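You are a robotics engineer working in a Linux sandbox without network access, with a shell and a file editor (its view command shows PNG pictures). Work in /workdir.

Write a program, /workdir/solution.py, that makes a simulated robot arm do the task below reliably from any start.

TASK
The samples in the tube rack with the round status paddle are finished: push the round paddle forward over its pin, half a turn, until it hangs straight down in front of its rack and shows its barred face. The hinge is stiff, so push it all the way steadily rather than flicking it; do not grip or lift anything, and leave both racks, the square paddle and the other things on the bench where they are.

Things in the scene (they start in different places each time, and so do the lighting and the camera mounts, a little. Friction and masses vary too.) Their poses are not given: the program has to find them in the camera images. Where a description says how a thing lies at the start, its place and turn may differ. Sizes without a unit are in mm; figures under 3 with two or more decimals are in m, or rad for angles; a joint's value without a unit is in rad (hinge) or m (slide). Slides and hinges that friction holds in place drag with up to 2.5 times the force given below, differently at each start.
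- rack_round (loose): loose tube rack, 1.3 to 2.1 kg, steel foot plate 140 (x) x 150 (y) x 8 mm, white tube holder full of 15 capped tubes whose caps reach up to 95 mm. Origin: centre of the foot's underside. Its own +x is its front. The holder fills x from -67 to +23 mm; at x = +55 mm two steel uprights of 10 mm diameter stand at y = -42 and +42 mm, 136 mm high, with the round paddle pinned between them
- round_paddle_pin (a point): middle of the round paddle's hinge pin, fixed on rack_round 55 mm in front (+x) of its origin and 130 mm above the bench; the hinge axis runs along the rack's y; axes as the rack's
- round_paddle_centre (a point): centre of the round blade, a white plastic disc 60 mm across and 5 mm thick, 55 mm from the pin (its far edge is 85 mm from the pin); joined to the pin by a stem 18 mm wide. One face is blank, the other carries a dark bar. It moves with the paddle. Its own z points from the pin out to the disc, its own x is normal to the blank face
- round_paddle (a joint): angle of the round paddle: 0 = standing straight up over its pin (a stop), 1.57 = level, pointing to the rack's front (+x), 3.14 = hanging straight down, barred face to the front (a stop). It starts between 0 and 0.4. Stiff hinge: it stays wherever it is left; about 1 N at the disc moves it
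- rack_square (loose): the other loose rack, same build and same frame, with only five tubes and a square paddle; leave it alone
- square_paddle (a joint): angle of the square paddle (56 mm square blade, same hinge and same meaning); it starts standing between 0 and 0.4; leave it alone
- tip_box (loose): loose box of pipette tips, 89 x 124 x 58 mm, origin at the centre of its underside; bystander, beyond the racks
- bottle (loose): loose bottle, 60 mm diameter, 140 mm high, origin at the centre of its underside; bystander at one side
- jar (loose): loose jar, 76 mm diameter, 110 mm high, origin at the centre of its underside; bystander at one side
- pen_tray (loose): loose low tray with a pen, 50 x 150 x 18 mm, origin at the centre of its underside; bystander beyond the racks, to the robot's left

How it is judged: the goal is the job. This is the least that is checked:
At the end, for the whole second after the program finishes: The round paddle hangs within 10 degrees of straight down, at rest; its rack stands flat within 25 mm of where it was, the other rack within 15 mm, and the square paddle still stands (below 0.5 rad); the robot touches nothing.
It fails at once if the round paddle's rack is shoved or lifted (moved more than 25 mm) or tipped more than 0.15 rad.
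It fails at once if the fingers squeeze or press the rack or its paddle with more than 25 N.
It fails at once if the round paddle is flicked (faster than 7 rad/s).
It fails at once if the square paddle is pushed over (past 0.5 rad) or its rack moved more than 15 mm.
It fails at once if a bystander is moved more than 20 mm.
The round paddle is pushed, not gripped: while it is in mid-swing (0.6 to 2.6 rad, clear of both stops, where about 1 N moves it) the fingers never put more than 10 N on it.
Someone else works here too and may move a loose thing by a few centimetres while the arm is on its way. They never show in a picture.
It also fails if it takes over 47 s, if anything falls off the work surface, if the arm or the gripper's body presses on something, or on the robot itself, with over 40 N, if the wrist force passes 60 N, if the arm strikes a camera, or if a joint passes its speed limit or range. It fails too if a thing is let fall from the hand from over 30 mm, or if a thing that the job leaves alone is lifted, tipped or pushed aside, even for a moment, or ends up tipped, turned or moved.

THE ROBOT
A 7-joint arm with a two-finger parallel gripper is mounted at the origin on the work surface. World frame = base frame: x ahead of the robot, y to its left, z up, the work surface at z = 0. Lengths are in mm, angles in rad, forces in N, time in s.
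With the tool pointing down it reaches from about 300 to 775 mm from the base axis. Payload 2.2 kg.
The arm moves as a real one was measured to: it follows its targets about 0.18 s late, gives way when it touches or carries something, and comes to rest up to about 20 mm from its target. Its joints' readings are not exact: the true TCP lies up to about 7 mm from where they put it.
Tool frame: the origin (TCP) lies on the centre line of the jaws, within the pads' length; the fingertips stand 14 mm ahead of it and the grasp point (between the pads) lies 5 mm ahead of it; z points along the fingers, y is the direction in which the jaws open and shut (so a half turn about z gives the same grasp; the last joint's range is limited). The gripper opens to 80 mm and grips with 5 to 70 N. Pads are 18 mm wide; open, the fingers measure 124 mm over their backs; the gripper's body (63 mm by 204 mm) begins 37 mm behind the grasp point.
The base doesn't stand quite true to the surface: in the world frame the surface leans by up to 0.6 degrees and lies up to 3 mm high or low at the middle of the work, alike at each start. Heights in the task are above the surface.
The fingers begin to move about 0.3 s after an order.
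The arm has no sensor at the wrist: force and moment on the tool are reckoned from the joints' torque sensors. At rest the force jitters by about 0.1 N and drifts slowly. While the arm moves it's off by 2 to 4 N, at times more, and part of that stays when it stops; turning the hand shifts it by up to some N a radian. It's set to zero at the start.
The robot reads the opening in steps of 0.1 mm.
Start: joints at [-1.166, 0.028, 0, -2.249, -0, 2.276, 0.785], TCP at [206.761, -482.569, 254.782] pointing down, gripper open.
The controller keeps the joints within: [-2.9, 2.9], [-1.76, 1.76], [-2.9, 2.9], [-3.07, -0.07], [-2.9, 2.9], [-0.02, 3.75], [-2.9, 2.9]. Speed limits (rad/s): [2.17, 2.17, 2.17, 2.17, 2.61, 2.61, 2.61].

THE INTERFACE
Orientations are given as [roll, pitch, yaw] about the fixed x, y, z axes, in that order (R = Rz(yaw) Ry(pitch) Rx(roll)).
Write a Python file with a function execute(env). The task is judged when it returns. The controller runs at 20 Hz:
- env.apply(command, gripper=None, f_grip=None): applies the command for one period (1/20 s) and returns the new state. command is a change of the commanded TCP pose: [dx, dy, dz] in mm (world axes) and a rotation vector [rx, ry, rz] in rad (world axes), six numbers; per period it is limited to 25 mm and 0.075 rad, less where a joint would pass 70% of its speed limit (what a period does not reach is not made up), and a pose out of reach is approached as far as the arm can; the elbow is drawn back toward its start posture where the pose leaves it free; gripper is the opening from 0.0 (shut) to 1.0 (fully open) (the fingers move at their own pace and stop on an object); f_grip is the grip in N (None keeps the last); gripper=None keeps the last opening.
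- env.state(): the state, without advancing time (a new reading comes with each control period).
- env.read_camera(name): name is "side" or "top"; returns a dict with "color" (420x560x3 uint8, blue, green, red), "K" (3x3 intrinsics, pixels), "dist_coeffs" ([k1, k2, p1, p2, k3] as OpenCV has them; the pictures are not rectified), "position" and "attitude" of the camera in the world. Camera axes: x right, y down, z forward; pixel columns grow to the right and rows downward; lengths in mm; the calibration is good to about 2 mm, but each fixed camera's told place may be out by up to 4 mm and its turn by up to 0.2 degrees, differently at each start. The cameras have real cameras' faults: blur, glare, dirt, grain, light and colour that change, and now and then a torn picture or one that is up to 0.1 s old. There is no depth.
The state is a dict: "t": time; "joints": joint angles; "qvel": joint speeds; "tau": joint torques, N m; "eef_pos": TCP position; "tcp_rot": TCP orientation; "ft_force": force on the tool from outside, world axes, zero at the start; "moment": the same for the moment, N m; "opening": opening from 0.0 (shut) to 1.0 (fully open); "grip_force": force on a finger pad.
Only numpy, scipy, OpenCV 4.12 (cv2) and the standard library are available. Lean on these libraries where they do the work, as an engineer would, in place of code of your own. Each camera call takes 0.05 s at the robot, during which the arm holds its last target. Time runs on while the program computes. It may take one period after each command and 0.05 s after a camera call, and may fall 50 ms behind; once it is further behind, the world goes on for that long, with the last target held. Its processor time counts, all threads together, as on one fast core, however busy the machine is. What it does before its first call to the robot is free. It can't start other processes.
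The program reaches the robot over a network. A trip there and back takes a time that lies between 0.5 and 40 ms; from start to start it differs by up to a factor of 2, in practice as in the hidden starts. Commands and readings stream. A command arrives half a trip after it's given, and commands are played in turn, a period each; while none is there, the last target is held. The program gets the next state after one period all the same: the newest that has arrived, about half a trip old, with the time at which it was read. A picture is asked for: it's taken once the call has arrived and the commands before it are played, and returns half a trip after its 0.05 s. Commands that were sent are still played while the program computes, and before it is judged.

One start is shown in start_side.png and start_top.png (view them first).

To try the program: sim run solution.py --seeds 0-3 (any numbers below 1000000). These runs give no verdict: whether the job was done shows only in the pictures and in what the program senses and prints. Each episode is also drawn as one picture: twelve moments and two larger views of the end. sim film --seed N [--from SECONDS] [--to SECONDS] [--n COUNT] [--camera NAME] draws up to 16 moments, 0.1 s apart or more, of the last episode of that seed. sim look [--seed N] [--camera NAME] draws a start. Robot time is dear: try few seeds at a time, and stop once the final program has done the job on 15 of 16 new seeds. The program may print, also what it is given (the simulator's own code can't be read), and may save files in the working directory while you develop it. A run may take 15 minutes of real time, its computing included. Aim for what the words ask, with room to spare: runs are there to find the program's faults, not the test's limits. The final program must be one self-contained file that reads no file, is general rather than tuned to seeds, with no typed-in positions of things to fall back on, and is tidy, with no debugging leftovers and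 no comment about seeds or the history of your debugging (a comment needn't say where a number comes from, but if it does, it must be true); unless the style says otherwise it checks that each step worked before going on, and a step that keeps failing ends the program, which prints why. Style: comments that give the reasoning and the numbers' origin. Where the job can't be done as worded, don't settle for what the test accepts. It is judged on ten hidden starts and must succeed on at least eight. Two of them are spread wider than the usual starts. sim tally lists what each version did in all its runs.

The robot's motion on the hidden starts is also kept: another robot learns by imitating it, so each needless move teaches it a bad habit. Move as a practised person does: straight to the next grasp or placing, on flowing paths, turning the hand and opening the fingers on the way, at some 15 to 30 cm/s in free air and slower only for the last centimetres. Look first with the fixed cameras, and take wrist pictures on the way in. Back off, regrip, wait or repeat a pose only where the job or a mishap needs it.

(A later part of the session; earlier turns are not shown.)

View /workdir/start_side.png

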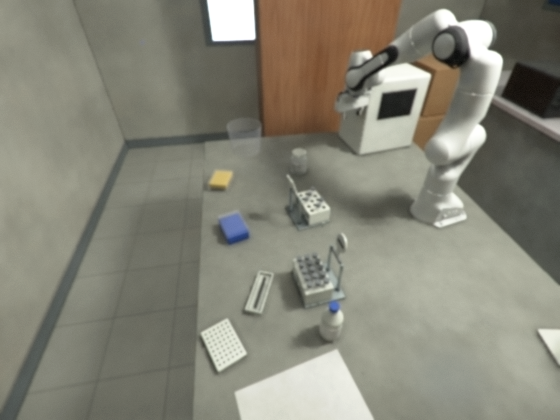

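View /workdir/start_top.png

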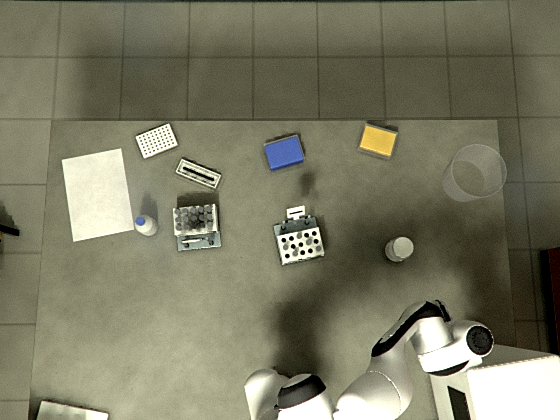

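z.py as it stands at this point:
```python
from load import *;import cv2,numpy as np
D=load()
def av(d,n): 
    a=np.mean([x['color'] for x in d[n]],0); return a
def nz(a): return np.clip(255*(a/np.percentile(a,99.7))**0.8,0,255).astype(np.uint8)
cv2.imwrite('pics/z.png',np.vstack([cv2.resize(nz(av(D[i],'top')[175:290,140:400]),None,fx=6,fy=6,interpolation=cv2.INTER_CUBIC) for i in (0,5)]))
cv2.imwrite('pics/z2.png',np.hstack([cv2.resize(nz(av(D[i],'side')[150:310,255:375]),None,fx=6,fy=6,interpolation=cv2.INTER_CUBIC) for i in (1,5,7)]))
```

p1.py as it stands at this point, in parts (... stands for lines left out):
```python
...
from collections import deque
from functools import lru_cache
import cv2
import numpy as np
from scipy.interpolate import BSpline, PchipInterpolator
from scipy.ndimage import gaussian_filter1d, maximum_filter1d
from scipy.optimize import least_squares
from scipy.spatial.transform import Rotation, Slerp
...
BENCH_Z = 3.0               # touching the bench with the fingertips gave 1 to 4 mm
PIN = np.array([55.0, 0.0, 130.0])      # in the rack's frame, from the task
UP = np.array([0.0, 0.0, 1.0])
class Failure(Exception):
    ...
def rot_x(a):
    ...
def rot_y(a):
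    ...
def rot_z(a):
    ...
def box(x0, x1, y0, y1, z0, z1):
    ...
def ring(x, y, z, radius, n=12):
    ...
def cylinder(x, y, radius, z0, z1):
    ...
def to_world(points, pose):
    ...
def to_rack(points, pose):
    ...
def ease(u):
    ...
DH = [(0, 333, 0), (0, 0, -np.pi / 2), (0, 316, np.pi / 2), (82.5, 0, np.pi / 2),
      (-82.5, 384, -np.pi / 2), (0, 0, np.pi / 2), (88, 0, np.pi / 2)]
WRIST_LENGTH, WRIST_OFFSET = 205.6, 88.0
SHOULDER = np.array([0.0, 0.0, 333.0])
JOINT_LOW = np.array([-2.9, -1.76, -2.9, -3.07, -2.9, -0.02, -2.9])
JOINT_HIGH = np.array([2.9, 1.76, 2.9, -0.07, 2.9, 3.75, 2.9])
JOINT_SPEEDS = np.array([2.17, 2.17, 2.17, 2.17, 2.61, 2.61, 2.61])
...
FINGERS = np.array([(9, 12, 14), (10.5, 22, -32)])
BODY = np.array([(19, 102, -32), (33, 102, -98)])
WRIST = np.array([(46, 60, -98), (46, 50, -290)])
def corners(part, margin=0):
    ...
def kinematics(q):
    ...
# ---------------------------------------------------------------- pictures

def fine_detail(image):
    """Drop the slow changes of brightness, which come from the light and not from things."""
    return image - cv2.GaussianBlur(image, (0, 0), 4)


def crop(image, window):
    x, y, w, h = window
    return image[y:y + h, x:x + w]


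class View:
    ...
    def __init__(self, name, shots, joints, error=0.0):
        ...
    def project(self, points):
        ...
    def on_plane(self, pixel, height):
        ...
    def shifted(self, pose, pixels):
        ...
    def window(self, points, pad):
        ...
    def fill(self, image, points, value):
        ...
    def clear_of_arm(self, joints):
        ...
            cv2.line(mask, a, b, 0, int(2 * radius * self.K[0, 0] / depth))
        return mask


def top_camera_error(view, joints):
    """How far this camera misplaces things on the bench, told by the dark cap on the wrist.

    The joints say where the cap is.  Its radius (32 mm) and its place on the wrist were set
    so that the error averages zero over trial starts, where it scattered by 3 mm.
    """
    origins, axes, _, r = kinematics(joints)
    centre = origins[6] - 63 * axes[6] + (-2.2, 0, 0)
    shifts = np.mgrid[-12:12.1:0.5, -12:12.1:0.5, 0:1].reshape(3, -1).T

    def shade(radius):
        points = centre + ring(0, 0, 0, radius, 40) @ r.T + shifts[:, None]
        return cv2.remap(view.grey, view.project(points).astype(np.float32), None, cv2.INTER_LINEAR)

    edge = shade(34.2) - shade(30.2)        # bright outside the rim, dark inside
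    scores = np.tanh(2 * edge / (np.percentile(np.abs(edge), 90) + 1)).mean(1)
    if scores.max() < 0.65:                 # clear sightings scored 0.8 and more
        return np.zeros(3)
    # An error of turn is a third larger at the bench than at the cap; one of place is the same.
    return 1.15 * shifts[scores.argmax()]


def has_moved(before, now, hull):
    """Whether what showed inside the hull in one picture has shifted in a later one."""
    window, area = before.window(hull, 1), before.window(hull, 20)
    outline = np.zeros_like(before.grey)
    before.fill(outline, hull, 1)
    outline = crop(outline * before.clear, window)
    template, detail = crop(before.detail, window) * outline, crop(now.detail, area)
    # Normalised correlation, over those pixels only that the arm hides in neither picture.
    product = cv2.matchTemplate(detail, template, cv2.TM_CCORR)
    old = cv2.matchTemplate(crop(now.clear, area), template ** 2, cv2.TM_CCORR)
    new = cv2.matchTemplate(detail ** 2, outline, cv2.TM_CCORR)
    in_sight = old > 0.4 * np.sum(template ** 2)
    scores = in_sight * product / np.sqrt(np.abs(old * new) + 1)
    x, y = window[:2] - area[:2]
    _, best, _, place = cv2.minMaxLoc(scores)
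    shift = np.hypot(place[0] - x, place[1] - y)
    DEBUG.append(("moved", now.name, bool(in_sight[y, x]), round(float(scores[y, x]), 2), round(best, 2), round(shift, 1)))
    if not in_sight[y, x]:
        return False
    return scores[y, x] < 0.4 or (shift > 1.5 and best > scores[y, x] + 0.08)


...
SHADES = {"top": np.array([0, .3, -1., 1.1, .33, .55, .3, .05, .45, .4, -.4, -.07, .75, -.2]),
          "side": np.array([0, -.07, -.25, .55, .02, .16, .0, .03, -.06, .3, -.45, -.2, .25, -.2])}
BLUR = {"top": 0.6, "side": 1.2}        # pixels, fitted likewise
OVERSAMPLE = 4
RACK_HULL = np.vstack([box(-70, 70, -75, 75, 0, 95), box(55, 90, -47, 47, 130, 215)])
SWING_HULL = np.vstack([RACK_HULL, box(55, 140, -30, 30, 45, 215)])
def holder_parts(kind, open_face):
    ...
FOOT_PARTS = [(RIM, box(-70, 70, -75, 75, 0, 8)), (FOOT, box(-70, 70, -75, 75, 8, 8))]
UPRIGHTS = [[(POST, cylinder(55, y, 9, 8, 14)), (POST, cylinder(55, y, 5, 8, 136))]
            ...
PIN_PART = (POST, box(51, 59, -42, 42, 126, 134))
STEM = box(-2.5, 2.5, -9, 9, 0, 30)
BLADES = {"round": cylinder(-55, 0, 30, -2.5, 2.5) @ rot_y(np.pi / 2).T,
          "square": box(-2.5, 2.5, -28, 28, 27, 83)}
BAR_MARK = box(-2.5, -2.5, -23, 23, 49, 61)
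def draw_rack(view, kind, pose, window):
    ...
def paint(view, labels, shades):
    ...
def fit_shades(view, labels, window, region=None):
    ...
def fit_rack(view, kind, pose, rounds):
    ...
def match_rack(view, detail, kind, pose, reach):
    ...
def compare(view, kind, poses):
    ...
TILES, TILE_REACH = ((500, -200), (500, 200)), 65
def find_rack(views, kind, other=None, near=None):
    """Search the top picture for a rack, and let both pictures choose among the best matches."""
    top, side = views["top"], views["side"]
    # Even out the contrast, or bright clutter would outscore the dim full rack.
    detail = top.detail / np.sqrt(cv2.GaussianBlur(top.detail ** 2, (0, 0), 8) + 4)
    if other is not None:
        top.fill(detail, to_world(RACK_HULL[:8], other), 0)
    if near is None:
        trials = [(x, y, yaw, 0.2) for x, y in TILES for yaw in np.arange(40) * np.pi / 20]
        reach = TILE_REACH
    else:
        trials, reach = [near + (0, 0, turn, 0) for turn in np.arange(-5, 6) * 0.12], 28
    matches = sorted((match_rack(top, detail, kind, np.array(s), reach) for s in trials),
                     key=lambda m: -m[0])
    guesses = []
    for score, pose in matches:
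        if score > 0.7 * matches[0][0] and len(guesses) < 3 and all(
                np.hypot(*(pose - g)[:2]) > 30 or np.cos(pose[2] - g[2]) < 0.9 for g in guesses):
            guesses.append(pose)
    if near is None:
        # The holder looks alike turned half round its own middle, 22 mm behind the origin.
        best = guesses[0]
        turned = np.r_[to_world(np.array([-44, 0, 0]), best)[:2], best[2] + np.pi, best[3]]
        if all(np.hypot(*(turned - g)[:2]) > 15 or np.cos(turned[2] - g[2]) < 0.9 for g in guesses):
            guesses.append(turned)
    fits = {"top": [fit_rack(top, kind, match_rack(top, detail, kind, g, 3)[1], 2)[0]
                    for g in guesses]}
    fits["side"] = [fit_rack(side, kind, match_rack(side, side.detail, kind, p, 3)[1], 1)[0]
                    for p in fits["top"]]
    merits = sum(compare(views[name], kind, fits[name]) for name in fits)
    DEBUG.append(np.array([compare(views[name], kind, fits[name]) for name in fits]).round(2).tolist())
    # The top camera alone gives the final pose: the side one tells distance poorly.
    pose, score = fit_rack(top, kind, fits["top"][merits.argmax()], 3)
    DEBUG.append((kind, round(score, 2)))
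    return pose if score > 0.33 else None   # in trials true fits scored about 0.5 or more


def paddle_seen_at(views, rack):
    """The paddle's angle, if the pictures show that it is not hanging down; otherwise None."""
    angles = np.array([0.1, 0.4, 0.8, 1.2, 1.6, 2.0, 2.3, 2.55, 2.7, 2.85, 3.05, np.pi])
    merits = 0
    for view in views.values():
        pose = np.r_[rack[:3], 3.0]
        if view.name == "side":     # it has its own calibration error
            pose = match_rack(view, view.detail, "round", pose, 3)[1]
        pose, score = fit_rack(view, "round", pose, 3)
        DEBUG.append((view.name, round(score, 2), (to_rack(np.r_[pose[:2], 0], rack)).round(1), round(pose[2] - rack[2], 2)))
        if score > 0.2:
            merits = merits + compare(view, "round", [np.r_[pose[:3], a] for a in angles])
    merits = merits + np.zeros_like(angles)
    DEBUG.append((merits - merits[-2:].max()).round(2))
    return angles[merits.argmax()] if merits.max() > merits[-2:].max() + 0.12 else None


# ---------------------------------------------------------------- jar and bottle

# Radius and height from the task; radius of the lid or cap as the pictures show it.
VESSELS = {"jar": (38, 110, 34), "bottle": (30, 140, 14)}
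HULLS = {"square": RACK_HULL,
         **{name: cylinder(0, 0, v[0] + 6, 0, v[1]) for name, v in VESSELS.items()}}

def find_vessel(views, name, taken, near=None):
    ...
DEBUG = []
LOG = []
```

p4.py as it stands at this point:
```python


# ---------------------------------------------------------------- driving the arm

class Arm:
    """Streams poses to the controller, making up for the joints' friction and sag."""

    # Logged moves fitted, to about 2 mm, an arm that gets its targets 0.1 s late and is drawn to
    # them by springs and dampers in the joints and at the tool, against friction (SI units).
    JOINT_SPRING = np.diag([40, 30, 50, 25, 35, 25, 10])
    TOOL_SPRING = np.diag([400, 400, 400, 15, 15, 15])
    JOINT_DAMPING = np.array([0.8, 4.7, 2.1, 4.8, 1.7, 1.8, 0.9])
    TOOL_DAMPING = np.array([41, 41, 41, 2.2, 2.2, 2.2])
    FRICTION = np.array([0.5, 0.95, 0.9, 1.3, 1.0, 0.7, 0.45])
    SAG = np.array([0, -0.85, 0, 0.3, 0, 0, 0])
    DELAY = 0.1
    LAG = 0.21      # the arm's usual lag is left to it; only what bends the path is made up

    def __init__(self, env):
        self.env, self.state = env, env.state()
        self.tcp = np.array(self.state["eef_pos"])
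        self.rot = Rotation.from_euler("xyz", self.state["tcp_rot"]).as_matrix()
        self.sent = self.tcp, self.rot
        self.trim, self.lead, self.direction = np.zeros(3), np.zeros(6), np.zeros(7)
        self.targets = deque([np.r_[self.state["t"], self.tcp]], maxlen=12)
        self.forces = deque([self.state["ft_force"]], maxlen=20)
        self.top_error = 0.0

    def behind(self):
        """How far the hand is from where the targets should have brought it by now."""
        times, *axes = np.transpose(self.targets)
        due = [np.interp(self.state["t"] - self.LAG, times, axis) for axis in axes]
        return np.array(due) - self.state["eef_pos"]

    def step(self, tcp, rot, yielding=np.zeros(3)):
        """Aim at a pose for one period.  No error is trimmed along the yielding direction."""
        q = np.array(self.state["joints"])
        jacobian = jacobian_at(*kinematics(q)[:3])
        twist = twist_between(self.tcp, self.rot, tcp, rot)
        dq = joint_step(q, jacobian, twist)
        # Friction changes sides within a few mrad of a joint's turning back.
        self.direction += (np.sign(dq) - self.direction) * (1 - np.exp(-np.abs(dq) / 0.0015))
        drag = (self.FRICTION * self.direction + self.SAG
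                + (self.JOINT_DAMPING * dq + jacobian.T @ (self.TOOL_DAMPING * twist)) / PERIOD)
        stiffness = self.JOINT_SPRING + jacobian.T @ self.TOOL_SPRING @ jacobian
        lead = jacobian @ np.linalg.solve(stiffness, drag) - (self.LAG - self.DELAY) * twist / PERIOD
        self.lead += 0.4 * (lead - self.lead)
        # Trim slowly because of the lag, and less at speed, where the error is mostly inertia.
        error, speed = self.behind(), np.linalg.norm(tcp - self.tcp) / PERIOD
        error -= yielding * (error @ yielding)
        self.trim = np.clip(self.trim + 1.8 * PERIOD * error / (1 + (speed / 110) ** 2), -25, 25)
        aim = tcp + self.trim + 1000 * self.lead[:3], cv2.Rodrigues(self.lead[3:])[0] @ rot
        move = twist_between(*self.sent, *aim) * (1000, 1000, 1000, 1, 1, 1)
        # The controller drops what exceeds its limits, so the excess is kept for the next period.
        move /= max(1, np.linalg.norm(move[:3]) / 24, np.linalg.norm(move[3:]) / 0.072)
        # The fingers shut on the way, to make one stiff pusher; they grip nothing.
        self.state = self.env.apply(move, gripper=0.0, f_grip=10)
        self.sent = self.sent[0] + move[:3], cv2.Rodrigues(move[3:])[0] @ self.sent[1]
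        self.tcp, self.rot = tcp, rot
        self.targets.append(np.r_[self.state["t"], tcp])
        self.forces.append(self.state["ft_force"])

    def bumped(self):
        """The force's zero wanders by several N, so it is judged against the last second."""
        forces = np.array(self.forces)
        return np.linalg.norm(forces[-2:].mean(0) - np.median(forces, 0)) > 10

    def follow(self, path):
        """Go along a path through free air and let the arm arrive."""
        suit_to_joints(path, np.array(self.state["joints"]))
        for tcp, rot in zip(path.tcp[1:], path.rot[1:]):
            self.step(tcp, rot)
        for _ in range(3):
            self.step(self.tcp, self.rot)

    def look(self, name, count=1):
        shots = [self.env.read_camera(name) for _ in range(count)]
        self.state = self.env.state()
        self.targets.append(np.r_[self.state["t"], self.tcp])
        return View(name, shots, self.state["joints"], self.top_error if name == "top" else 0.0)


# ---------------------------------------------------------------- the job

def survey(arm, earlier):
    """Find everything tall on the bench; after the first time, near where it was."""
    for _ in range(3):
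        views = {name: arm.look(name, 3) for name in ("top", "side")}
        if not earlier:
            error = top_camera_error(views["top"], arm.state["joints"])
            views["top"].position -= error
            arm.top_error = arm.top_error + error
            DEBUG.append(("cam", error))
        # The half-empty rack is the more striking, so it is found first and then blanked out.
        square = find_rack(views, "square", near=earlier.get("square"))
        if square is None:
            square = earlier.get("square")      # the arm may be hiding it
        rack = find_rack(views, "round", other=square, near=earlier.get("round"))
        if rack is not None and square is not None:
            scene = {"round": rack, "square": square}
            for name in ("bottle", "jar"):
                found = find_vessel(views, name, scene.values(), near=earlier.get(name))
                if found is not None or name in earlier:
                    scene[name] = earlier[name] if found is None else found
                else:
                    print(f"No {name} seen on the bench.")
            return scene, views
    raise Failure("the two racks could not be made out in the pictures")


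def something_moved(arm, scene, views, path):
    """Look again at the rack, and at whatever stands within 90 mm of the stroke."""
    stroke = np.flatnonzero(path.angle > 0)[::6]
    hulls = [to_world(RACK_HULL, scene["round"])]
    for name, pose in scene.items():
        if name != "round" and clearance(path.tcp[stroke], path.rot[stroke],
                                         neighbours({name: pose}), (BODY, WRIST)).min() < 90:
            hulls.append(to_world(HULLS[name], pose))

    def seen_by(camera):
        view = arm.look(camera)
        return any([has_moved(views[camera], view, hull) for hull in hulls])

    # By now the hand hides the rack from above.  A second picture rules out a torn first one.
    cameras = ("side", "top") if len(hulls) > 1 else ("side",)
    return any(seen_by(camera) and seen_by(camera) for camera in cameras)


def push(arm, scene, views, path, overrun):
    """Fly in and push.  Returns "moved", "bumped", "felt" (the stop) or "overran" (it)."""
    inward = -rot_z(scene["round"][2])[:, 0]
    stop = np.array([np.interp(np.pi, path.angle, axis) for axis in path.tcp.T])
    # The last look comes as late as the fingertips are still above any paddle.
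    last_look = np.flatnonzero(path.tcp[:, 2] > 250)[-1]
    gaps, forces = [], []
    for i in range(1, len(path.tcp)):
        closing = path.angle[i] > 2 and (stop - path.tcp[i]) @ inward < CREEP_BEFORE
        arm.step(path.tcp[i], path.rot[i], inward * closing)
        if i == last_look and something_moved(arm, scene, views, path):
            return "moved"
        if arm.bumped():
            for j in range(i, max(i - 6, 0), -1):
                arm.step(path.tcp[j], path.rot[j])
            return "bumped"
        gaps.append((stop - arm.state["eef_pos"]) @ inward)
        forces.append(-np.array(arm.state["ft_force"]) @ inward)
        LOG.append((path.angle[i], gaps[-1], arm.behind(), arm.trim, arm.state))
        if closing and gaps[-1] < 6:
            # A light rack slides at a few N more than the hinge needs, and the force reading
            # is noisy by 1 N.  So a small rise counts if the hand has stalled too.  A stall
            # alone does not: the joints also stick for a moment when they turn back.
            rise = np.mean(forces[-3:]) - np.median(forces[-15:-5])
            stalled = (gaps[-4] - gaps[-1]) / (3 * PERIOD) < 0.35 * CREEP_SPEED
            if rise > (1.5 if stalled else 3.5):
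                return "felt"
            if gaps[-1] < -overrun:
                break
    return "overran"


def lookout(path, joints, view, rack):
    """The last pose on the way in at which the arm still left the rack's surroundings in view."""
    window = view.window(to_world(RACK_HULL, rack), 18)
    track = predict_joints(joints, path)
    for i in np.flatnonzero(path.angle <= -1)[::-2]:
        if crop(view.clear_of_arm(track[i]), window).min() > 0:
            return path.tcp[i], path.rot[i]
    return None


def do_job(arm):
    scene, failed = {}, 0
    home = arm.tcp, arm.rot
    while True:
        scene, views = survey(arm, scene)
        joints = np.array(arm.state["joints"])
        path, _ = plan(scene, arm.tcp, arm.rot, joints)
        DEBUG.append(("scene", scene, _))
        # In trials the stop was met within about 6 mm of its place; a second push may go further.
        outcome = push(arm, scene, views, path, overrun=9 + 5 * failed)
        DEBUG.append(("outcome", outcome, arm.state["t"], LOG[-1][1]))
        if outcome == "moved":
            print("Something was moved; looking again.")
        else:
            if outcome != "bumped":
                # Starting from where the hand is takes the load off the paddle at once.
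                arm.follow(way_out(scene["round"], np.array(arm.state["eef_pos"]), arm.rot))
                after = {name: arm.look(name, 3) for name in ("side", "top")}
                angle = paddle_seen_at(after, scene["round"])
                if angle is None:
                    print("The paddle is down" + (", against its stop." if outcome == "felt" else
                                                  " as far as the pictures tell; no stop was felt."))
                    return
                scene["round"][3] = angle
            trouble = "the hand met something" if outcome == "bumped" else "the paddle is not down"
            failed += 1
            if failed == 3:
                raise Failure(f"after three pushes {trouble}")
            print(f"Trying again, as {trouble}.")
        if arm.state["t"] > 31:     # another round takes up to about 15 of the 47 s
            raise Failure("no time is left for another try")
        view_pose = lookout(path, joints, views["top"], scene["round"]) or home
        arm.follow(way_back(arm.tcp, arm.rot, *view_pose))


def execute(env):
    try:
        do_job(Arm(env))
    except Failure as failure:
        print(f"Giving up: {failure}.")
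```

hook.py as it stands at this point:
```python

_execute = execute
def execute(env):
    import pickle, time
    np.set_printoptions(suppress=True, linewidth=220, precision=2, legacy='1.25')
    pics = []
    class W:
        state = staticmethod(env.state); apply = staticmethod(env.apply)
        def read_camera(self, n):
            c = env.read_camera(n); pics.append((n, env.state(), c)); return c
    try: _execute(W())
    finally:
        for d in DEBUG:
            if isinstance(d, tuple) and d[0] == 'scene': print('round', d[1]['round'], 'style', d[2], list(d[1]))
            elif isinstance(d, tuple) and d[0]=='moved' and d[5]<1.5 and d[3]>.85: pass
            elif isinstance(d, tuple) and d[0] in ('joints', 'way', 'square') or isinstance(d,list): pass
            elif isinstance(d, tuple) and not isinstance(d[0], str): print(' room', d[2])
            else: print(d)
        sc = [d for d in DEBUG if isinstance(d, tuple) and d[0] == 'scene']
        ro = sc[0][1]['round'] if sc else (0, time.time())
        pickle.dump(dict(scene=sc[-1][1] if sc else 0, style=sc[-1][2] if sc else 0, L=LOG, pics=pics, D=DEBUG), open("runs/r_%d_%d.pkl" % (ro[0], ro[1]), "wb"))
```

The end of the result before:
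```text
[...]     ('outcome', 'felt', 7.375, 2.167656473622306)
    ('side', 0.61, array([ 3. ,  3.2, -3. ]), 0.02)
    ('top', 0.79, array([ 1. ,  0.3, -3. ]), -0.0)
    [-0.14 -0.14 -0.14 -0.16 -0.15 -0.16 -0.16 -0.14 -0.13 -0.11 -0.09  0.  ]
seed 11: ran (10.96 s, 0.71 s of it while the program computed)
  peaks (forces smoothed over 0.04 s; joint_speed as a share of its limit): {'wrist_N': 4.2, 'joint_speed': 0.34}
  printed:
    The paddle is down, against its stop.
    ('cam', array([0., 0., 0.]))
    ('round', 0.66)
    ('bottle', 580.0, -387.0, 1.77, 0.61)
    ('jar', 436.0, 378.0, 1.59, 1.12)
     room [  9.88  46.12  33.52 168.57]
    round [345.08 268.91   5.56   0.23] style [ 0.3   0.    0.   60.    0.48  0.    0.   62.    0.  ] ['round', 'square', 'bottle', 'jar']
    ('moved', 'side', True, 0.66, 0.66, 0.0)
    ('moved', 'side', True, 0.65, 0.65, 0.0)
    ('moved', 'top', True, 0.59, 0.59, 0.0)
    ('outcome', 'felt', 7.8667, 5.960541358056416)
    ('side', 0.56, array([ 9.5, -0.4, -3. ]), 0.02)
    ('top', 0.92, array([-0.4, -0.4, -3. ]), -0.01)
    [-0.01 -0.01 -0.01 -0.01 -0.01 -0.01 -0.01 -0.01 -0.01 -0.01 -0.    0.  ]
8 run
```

```bash
cd /workdir; cat > stall.py <<'E'
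import pickle,glob,sys,os
exec(open('p1.py').read())
np.set_printoptions(suppress=True,linewidth=220,precision=1,legacy='1.25')
A=[];b=[];r=[]
for f in sorted(glob.glob('runs/*'),key=os.path.getmtime):
    d=pickle.load(open(f,'rb'));ro=d['scene']['round'];R=rot_z(ro[2]);L=d['L'][-14:]
    g=np.array([l[1] for l in L]);print(f,round(ro[2],2),g,np.array([l[4]['ft_force']@R[:,0] for l in L])[-8:])
    A.append([1,*R[:2,0],R[0,0]*ro[1]/300,R[1,0]*ro[1]/300]);b.append(g[-3])
    P=d['pics'];row=[]
    for n in ('top','side'):
        q=[c['color'].mean(2) for m,s,c in P if m==n];a,e=np.median(q[:3],0),np.median(q[-3:],0)
        row.append(np.uint8(np.clip(np.dstack([a/a.mean(),e/e.mean(),e/e.mean()])*100,0,255))[110:370,(100 if n=='top' else 180):(460 if n=='top' else 400)])
    r.append(np.hstack(row))
A=np.array(A);b=np.array(b)
for k in (3,5): x=np.linalg.lstsq(A[:,:k],b,rcond=None)[0];print(x,b-A[:,:k]@x)
r=r[-12:]
cv2.imwrite('pics/z.png',np.vstack([np.hstack(r[i:i+3]) for i in range(0,12,3)]))
E
python3 stall.py
```

View /workdir/pics/z.png

```text
runs/r_554_-249.pkl 0.88 [ 2.8  2.   1.1  0.1 -0.8 -1.7 -2.6 -3.6 -4.5 -4.7 -4.7 -4.7 -4.8 -4.9] [-2.3 -2.2 -1.2 -1.1 -1.  -0.4 -0.1  0.8]
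runs/r_441_165.pkl 0.11 [9.8 8.9 8.  7.2 6.3 5.5 4.7 3.8 3.  2.1 2.  1.9 1.8 1.7] [-0.5 -0.8 -0.4  1.4  2.5  2.2  2.6  2.6]
runs/r_496_-114.pkl 1.4 [ 3.4  2.6  1.9  1.1  0.2 -0.6 -1.5 -2.4 -2.7 -2.6 -2.7 -2.7 -2.8 -2.9] [10.8 10.7 11.5 11.2 11.5 12.3 12.9 13.2]
runs/r_495_253.pkl 2.32 [-1.5 -2.3 -2.9 -3.2 -3.2 -3.2 -3.3 -3.3 -3.3 -3.4 -3.4 -3.5 -3.5 -3.6] [-4.  -3.9 -3.5 -3.3 -2.9 -2.7 -2.3 -1.6]
runs/r_460_-248.pkl 1.16 [ 4.6  4.2  3.8  3.3  2.6  1.9  1.1  0.3 -0.7 -1.6 -2.5 -3.  -3.  -3. ] [-1.   0.1 -0.6 -1.3 -1.1 -0.4 -0.1  0.1]
runs/r_465_256.pkl 6.02 [11.9 10.3  8.8  7.6  6.7  6.7  6.6  6.5  6.4  6.3  6.2  6.2  6.1  6. ] [-0.9 -0.1 -0.4  0.4  0.6  0.6  0.6  1. ]
runs/r_551_-109.pkl 1.3 [ 4.6  3.7  2.8  2.   1.1  0.2 -0.8 -1.8 -2.8 -3.8 -4.7 -5.6 -5.6 -5.6] [1.  1.4 2.2 1.8 1.6 4.3 3.  3.3]
runs/r_524_215.pkl 5.68 [ 9.1  7.9  6.9  6.   5.2  4.4  3.6  2.7  1.9  1.   0.2  0.  -0.  -0.1] [3.9 4.6 5.1 6.  6.1 7.  7.  7.7]
runs/r_429_118.pkl 5.62 [15.4 13.1 11.1  9.4  8.1  7.   6.1  5.4  4.8  4.2  3.9  3.8  3.8  3.7] [3.1 3.1 3.6 3.8 5.6 5.5 5.9 7. ]
runs/r_575_-213.pkl 3.77 [ 6.3  5.6  4.9  4.2  3.5  2.7  1.9  1.1  0.2 -0.6 -1.5 -1.6 -1.6 -1.6] [2.3 3.1 2.5 2.8 4.8 4.4 4.3 5.1]
runs/r_465_122.pkl 0.49 [13.4 11.7 10.3  9.   8.   7.   6.1  5.3  4.5  3.6  2.8  2.3  2.3  2.2] [1.3 1.  0.9 1.3 1.9 2.2 2.9 2.8]
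runs/r_345_268.pkl 5.56 [24.1 21.1 18.3 15.7 13.5 11.6 10.   8.8  7.8  7.   6.2  6.1  6.1  6. ] [4.7 4.8 5.7 4.9 5.3 6.7 7.4 7.4]
[-0.6  2.9 -3.8] [-3.   0.   1.2  1.9 -0.1  3.  -2.1 -3.9 -0.2 -0.9  2.1  2. ]
[-1.1  3.3 -2.4  2.2  2. ] [-1.5 -1.3  1.   1.6  1.1  2.1 -2.2 -3.5  0.7 -1.4  0.4  2.8]
```

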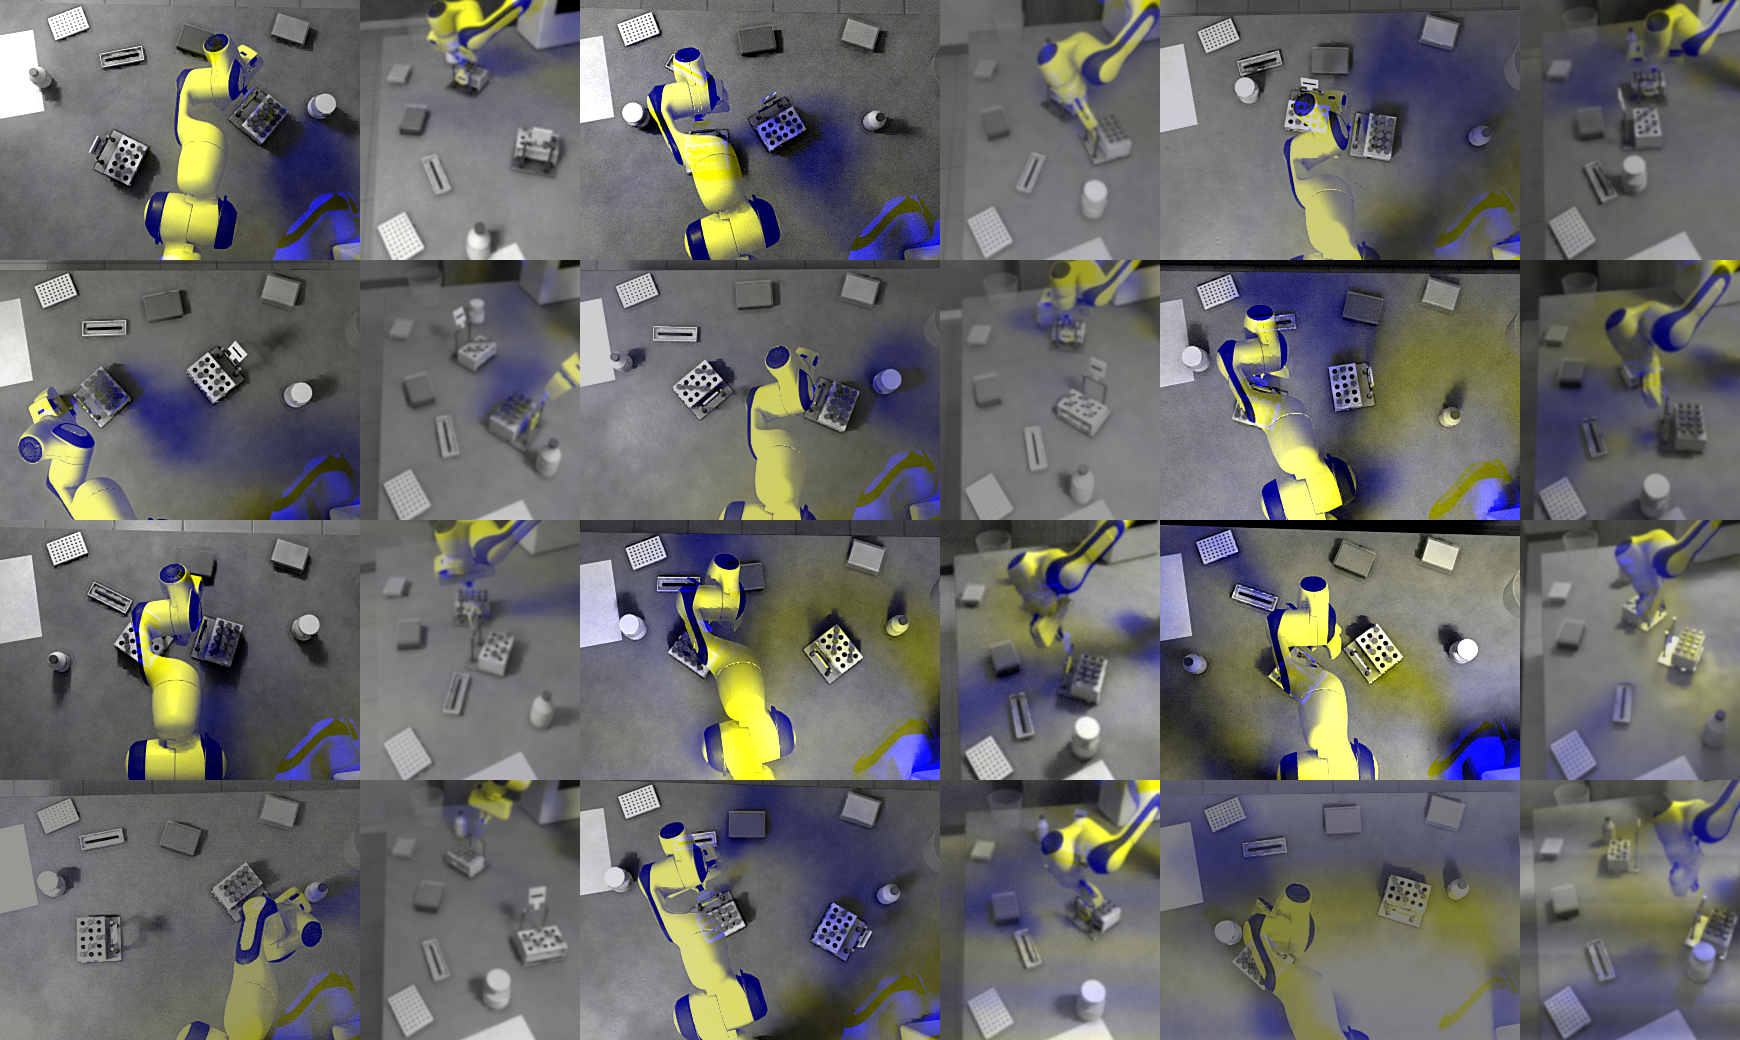

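```bash
cd /workdir; python3 - <<'E'
s=open('p1.py').read()
s=s.replace("+ (-2.2, 0, 0)","+ (0, -3.3, 0)").replace('''    The joints say where the cap is.  Its radius (32 mm) and its place on the wrist were set
    so that the error averages zero over trial starts, where it scattered by 3 mm.
''','''    The joints say where the cap is.  Its radius (32 mm) was fitted to trial pictures, and its
    place was set so that trial pushes met the stop, on average, where it was expected.
''').replace("np.mgrid[-12:12.1:0.5, -12:12.1:0.5, 0:1]","np.mgrid[-14:14.1:0.5, -14:14.1:0.5, 0:1]")
s=s.replace('''def crop(image''','''def even_contrast(detail, reach):
    """Give dim and bright places a like say; the 4 keeps grain from being blown up."""
    return detail / np.sqrt(cv2.GaussianBlur(detail ** 2, (0, 0), reach) + 4)


def crop(image''')
s=s.replace('''    # Even out the contrast, or bright clutter would outscore the dim full rack.
    detail = top.detail / np.sqrt(cv2.GaussianBlur(top.detail ** 2, (0, 0), 8) + 4)
''','''    detail = even_contrast(top.detail, 8)   # or bright clutter would outscore the dim full rack
''')
s=s.replace('''    template, detail = crop(before.detail, window) * outline, crop(now.detail, area)
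''','''    # The arm's shadow and its reflection in the steel change the contrast from place to place.
    template = even_contrast(crop(before.detail, window), 2) * outline
    detail = even_contrast(crop(now.detail, area), 2)
''').replace("scores[y, x] < 0.4 or","scores[y, x] < 0.25 or")
s=s.replace('side.detail, kind, p, 3)','side.detail, kind, p, 4)').replace('"round", pose, 3)[1]','"round", pose, 4)[1]')
open('p1.py','w').write(s)
E
cat > t8.py <<'E'
import pickle,glob,sys,os
exec(open('p1.py').read())
rng=np.random.default_rng(0)
for f in sorted(glob.glob('runs/*'),key=os.path.getmtime):
    d=pickle.load(open(f,'rb'));ro=d['scene']['round'];P=d['pics']
    b=View('side',[c for m,s,c in P[3:6]],P[5][1]['joints']);m,s,c=P[6];hull=to_world(RACK_HULL,ro);DEBUG.clear()
    r=has_moved(b,View('side',[c],s['joints']),hull);o=DEBUG[-1][2:];res=[]
    for dist in (10,15,20,35,50):
        k=0
        for a in np.arange(8)*np.pi/4:
            new=ro+(dist*np.cos(a),dist*np.sin(a),rng.uniform(-.15,.15),0);pts=box(-70,70,-75,75,60,60)[::2]
            H=cv2.getAffineTransform(np.float32(b.project(to_world(pts,ro))[:3]),np.float32(b.project(to_world(pts,new))[:3]))
            k+=has_moved(b,View('side',[dict(c,color=cv2.warpAffine(c['color'],H,(560,420)))],s['joints']),hull)
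        res.append(int(k))
    print(f,r,o,res)
E
python3 t8.py
```

```text
runs/r_554_-249.pkl False (True, 0.95, 0.95, np.float64(0.0)) [4, 8, 8, 8, 8]
runs/r_441_165.pkl False (True, 0.95, 0.95, np.float64(0.0)) [8, 8, 8, 8, 8]
runs/r_496_-114.pkl False (True, 0.95, 0.95, np.float64(0.0)) [5, 8, 8, 8, 8]
runs/r_495_253.pkl False (True, 0.96, 0.96, np.float64(0.0)) [8, 8, 8, 8, 8]
runs/r_460_-248.pkl False (True, 0.98, 0.98, np.float64(0.0)) [3, 8, 8, 8, 8]
runs/r_465_256.pkl False (True, 0.86, 0.86, np.float64(0.0)) [8, 8, 8, 8, 8]
runs/r_551_-109.pkl False (True, 0.98, 0.98, np.float64(0.0)) [7, 7, 8, 8, 8]
runs/r_524_215.pkl False (True, 0.26, 0.26, np.float64(0.0)) [8, 8, 8, 8, 8]
runs/r_429_118.pkl False (True, 0.76, 0.76, np.float64(0.0)) [7, 8, 8, 8, 8]
runs/r_575_-213.pkl False (True, 0.96, 0.96, np.float64(0.0)) [5, 8, 8, 8, 8]
runs/r_465_122.pkl False (True, 0.9, 0.9, np.float64(0.0)) [8, 8, 8, 8, 8]
runs/r_345_268.pkl False (True, 0.67, 0.67, np.float64(0.0)) [8, 8, 8, 8, 8]
```

```bash
cd /workdir; cat > t9.py <<'E'
import pickle
exec(open('p1.py').read())
row=[]
for f in ('runs/r_524_215.pkl','runs/r_345_268.pkl'):
    d=pickle.load(open(f,'rb'));P=d['pics'];w=None
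    for k in (5,6,-4):
        v=View('side',[P[k][2]],P[k][1]['joints']);w=v.window(to_world(RACK_HULL,d['scene']['round']),20)
        a=crop(v.colour,w);row.append(cv2.resize(np.uint8(a/a.max()*255),(330,400),interpolation=cv2.INTER_CUBIC));print(a.mean(),a.max())
cv2.imwrite('pics/z.png',np.hstack(row))
E
python3 t9.py
```

View /workdir/pics/z.png

```text
41.068123 107.0
40.205196 108.0
41.211136 108.0
107.54049 232.0
109.95541 246.0
105.37526 208.0
```

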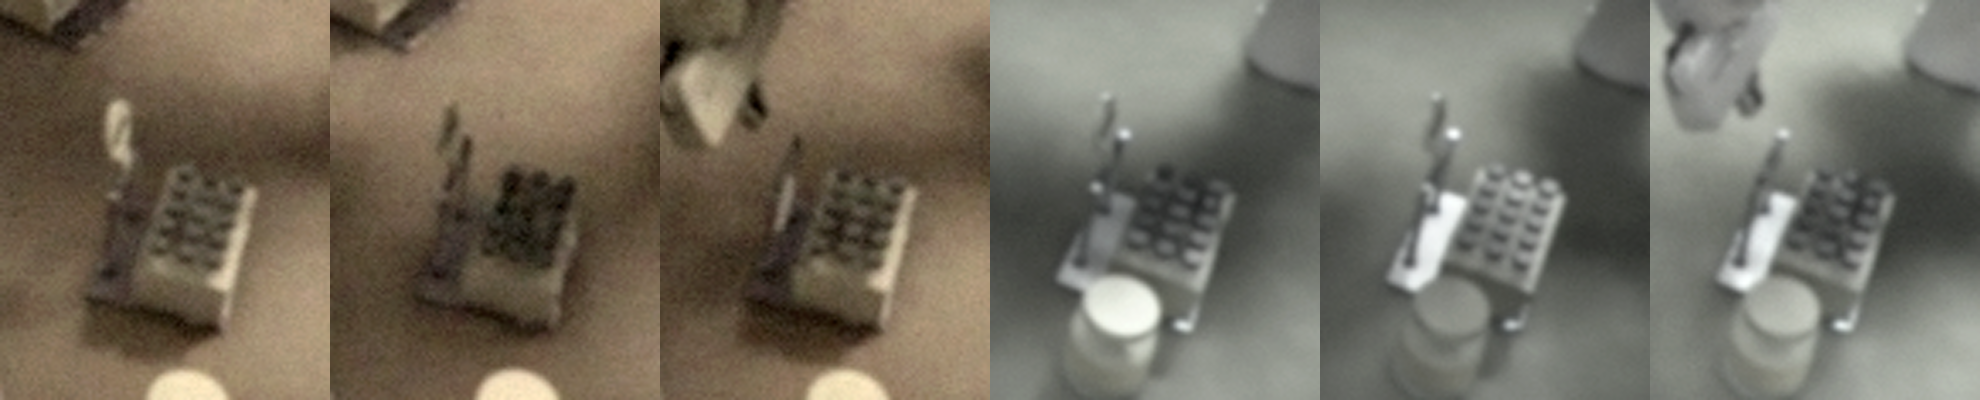

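```bash
cd /workdir; python3 - <<'E'
s=open('p1.py').read()
s=s.replace("scores[y, x] < 0.25 or","scores[y, x] < 0.15 or")
a=s.index("def paddle_seen_at");b=s.index("# ---------------------------------------------------------------- jar and")
s=s[:a]+'''def racks_mixed_up(view, full, sparse):
    """Whether the two racks look more like each other's model than like their own."""
    def score(kind, pose):
        return fit_rack(view, kind, pose, 0)[1]

    DEBUG.append(("kinds", round(score("round", full) + score("square", sparse) - score("square", full) - score("round", sparse), 2)))
    return (score("square", full) + score("round", sparse)
            > score("round", full) + score("square", sparse))


def paddle_evidence(views, rack):
    """How much better a hanging paddle fits the pictures than one short of that, and the best
    such short angle.  The evidence is near zero if the paddle is hidden or seen edge-on."""
    short, down = [0.1, 0.4, 0.8, 1.2, 1.6, 2.0, 2.3, 2.55, 2.7, 2.85], [3.05, np.pi]
    merits = np.zeros(len(short + down))
    for view in views.values():
        pose = np.r_[rack[:3], 3.0]
        if view.name == "side":     # it has its own calibration error
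            pose = match_rack(view, view.detail, "round", pose, 4)[1]
        pose, score = fit_rack(view, "round", pose, 3)
        DEBUG.append((view.name, round(score, 2), (to_rack(np.r_[pose[:2], 0], rack)).round(1), round(pose[2] - rack[2], 2), round(pose[3], 2)))
        if score > 0.2:
            merits += compare(view, "round", [np.r_[pose[:3], a] for a in short + down])
    DEBUG.append((merits - merits[-2:].max()).round(2))
    best = merits[:len(short)].argmax()
    return merits[len(short):].max() - merits[best], short[best]


'''+s[b:]
open('p1.py','w').write(s)

s=open('p4.py').read()
s=s.replace('''    def look(self, name, count=1):''','''    def look_with_both(self):
        return {name: self.look(name, 3) for name in ("top", "side")}

    def look(self, name, count=1):''').replace('''views = {name: arm.look(name, 3) for name in ("top", "side")}''','views = arm.look_with_both()')
s=s.replace('''        if rack is not None and square is not None:
''','''        if rack is not None and square is not None:
            if not earlier and racks_mixed_up(views["top"], rack, square):
                rack, square = fit_rack(views["top"], "round", square, 4)[0], rack
''')
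a=s.index("def something_moved");b=s.index("def push(")
s=s[:a]+'''def close_by(scene, path):
    """Hulls of the things that a shift of a few centimetres could bring into the stroke."""
    stroke = np.flatnonzero(path.angle > 0)[::6]
    return [to_world(HULLS[name], pose) for name, pose in scene.items() if name != "round"
            and clearance(path.tcp[stroke], path.rot[stroke], neighbours({name: pose}),
                          (BODY, WRIST)).min() < 70]


def something_moved(arm, before, hulls):
    """Glance with one camera.  An alarm needs two pictures, as one may be torn."""
    def alarm():
        now = arm.look(before.name)
        return any(has_moved(before, now, hull) for hull in hulls)

    return bool(hulls) and alarm() and alarm()


'''+s[b:]
a=s.index("    # The last look comes");b=s.index("    gaps, forces = [], []")
s=s[:a]+'''    # Glance while the fingertips are still above any paddle, and again just before they touch.
    # By then the hand hides the rack from above, but maybe not its neighbours.
    rack, near = [to_world(RACK_HULL, scene["round"])], close_by(scene, path)
    high, low = np.flatnonzero(path.tcp[:, 2] > 250)[-1], np.flatnonzero(path.angle > -0.4)[0]
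    glances = {high - 3: ("top", near), high: ("side", rack + near), low: ("side", rack)}
'''+s[b:]
s=s.replace("        if i == last_look and something_moved(arm, scene, views, path):","        if i in glances and something_moved(arm, views[glances[i][0]], glances[i][1]):")
s=s.replace("gaps[-1] < 6:","gaps[-1] < 7:")
a=s.index("def do_job");b=s.index("def execute")
s=s[:a]+'''def do_job(arm):
    scene, failed = {}, 0
    home = arm.tcp, arm.rot

    def step_aside():
        pose = lookout(path, joints, views["top"], scene["round"]) or home
        if np.linalg.norm(pose[0] - arm.tcp) > 5:
            arm.follow(way_back(arm.tcp, arm.rot, *pose))

    while True:
        scene, views = survey(arm, scene)
        joints = np.array(arm.state["joints"])
        path, _ = plan(scene, arm.tcp, arm.rot, joints)
        DEBUG.append(("scene", {k: v.copy() for k, v in scene.items()}, _))
        # Trial pushes met the stop within about 4 mm of its expected place.  Going at most twice
        # that far bounds how much a rack can be slid unnoticed.
        outcome = push(arm, scene, views, path, overrun=8 + 3 * failed)
        DEBUG.append(("outcome", outcome, arm.state["t"], LOG[-1][1]))
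        if outcome in ("felt", "overran"):
            # Starting from where the hand really is takes the load off the paddle at once.
            arm.follow(way_out(scene["round"], np.array(arm.state["eef_pos"]), arm.rot))
            evidence, angle = paddle_evidence(arm.look_with_both(), scene["round"])
            if outcome == "felt" and evidence > -0.12:
                print("The paddle was pushed down to its stop.")
                return
            if outcome == "overran" and abs(evidence) < 0.05:
                step_aside()
                evidence, angle = paddle_evidence(arm.look_with_both(), scene["round"])
            if outcome == "overran" and evidence > -0.05:
                print("No stop was felt, but the pictures do not show the paddle short of it.")
                return
            scene["round"][3] = angle
        trouble = {"moved": "something was moved",
                   "bumped": "the hand met something"}.get(outcome, "the paddle is not down")
        failed += outcome != "moved"
        if failed == 3 or arm.state["t"] > 31:      # another try takes up to about 15 of the 47 s
            raise Failure(f"{trouble}, and no tries or no time are left")
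        print(f"Looking again, as {trouble}.")
        step_aside()


'''+s[b:]
open('p4.py','w').write(s)
E
cat > fake.py <<'E'

import pickle, glob
_ex2 = execute
def execute(env):
    n = [0]; known = [pickle.load(open(f, 'rb')) for f in glob.glob('known/*')]
    class W:
        state = staticmethod(env.state); apply = staticmethod(env.apply)
        def read_camera(self, name):
            c = env.read_camera(name); n[0] += 1
            if n[0] <= 6:
                d = [k for k in known if any(np.allclose(p[2]['position'], c['position']) for p in k['pics'][:4])][0]
                ro = d['scene']['round']; a = ro[0] * 7
                v = View(name, [c], env.state()['joints']); new = ro + (32 * np.cos(a), 32 * np.sin(a), .15, 0); pts = box(-70, 70, -75, 75, 60, 60)[::2]
                if n[0] == 1: print('true', ro.round(2), 'fake', new.round(2))
                H = cv2.getAffineTransform(np.float32(v.project(to_world(pts, ro))[:3]), np.float32(v.project(to_world(pts, new))[:3]))
                m = np.zeros((420, 560), np.float32); v.fill(m, np.vstack([to_world(RACK_HULL, ro), to_world(RACK_HULL, new)]), 1)
                m = cv2.GaussianBlur(cv2.dilate(m, np.ones((11, 11))), (0, 0), 2)[..., None]
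                c = dict(c, color=np.uint8(m * cv2.warpAffine(c['color'], H, (560, 420)) + (1 - m) * c['color']))
            return c
    _ex2(W())
E
cp -r runs known; sed -i "s/elif isinstance(d, tuple) and d\[0\] in ('joints', 'way', 'square')/elif isinstance(d, tuple) and d[0] in ('joints', 'way', 'square','jar','bottle')/" hook.py
cat p1.py p2.py p3.py p4.py hook.py fake.py > devf.py;  sim run devf.py --seeds 2,5,9 | grep -v drawn
```

```text
seed 2: ran (14.26 s, 0.64 s of it while the program computed)
  peaks (forces smoothed over 0.04 s; joint_speed as a share of its limit): {'wrist_N': 3.54, 'joint_speed': 0.26}
  printed:
    true [441.54 165.55   0.11   0.27] fake [468.55 148.39   0.26   0.27]
    Looking again, as something was moved.
    The paddle was pushed down to its stop.
    ('cam', array([3.45, 1.72, 0.  ]))
    ('round', 0.55)
    ('kinds', 0.24)
     room [  9.88  72.22  33.52 103.78]
    round [471.11 145.78   0.26   0.3 ] style [ 0.3   0.    0.   60.    0.48  0.    0.   62.    0.  ] ['round', 'square', 'bottle', 'jar']
    ('moved', 'side', True, -0.04, 0.49, 9.2)
    ('moved', 'side', True, -0.04, 0.48, 9.2)
    ('outcome', 'moved', 3.1417, -209.5083805210662)
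    ('round', 0.52)
     room [  9.88  77.51  33.52 128.28]
    round [444.19 162.17   0.11   0.36] style [ 0.3   0.    0.   60.    0.48  0.    0.   62.    0.  ] ['round', 'square', 'bottle', 'jar']
    ('outcome', 'felt', 11.2583, -0.4411684200936524)
    ('top', -0.0, array([ 0.,  0., -3.]), 0.0, 3.0)
    ('side', 0.82, array([ 6.6,  5.7, -3. ]), 0.03, 3.14)
    [-0.07 -0.07 -0.06 -0.07 -0.03 -0.06 -0.11 -0.05 -0.06 -0.18 -0.11  0.  ]
seed 5: ran (16.72 s, 0.72 s of it while the program computed)
  peaks (forces smoothed over 0.04 s; joint_speed as a share of its limit): {'wrist_N': 6.49, 'joint_speed': 0.31}
  printed:
    true [ 460.29 -248.23    1.16    0.21] fake [ 469.67 -278.83    1.31    0.21]
    Looking again, as something was moved.
    The paddle was pushed down to its stop.
    ('cam', array([-4.6,  4.6,  0. ]))
    ('round', 0.61)
    ('kinds', 0.32)
     room [  9.88 161.33  33.52 241.6 ]
    round [ 472.61 -282.58    1.31    0.27] style [ 0.3   0.    0.   60.    0.48  0.    0.   62.    0.  ] ['round', 'square', 'bottle', 'jar']
    ('moved', 'side', True, -0.0, 0.63, 5.7)
    ('moved', 'side', True, 0.02, 0.62, 5.7)
    ('outcome', 'moved', 3.35, -158.39285873732678)
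    ('round', 0.65)
     room [  9.88 118.15  33.52 237.88]
    round [ 463.32 -251.81    1.16    0.33] style [ 0.3   0.    0.   60.    0.48  0.    0.   62.    0.  ] ['round', 'square', 'bottle', 'jar']
    ('outcome', 'felt', 13.6167, -1.0706053408639722)
    ('top', 0.66, array([-0.7, -0.4, -3. ]), -0.01, 2.99)
    ('side', 0.62, array([ 1.5,  4. , -3. ]), -0.0, 3.04)
    [-0.21 -0.21 -0.21 -0.22 -0.22 -0.2  -0.37 -0.37 -0.33 -0.2   0.   -0.08]
seed 9: ran (16.34 s, 0.65 s of it while the program computed)
  peaks (forces smoothed over 0.04 s; joint_speed as a share of its limit): {'wrist_N': 4.42, 'joint_speed': 0.29}
  printed:
    true [ 575.8  -214.      3.77    0.38] fake [ 543.85 -212.31    3.92    0.38]
    Looking again, as something was moved.
    The paddle was pushed down to its stop.
    ('cam', array([2.88, 4.6 , 0.  ]))
    ('round', 0.64)
    ('kinds', 0.32)
     room [  9.88  65.66  33.52 238.17]
    round [ 547.25 -215.14    3.92    0.31] style [ 0.3   0.    0.   60.    0.48  0.    0.   62.    0.  ] ['round', 'square', 'bottle', 'jar']
    ('moved', 'side', True, 0.15, 0.28, 7.0)
    ('moved', 'side', True, 0.14, 0.3, 7.0)
    ('outcome', 'moved', 3.2167, -11.206393552688388)
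    ('round', 0.64)
     room [  9.88  63.19  33.52 219.43]
    round [ 578.76 -218.15    3.77    0.38] style [ 0.3   0.    0.   60.    0.48  0.    0.   62.    0.  ] ['round', 'square', 'bottle', 'jar']
    ('moved', 'top', True, 0.82, 0.82, 0.0)
    ('outcome', 'felt', 13.2083, -1.668219964984848)
    ('top', 0.69, array([-0.2,  0.4, -3. ]), 0.01, 3.0)
    ('side', 0.77, array([-10.6,  -9.3,  -3. ]), -0.0, 3.06)
    [-0.03 -0.03 -0.03 -0.03 -0.03 -0.03 -0.03 -0.03 -0.03 -0.01  0.   -0.  ]
3 run
```

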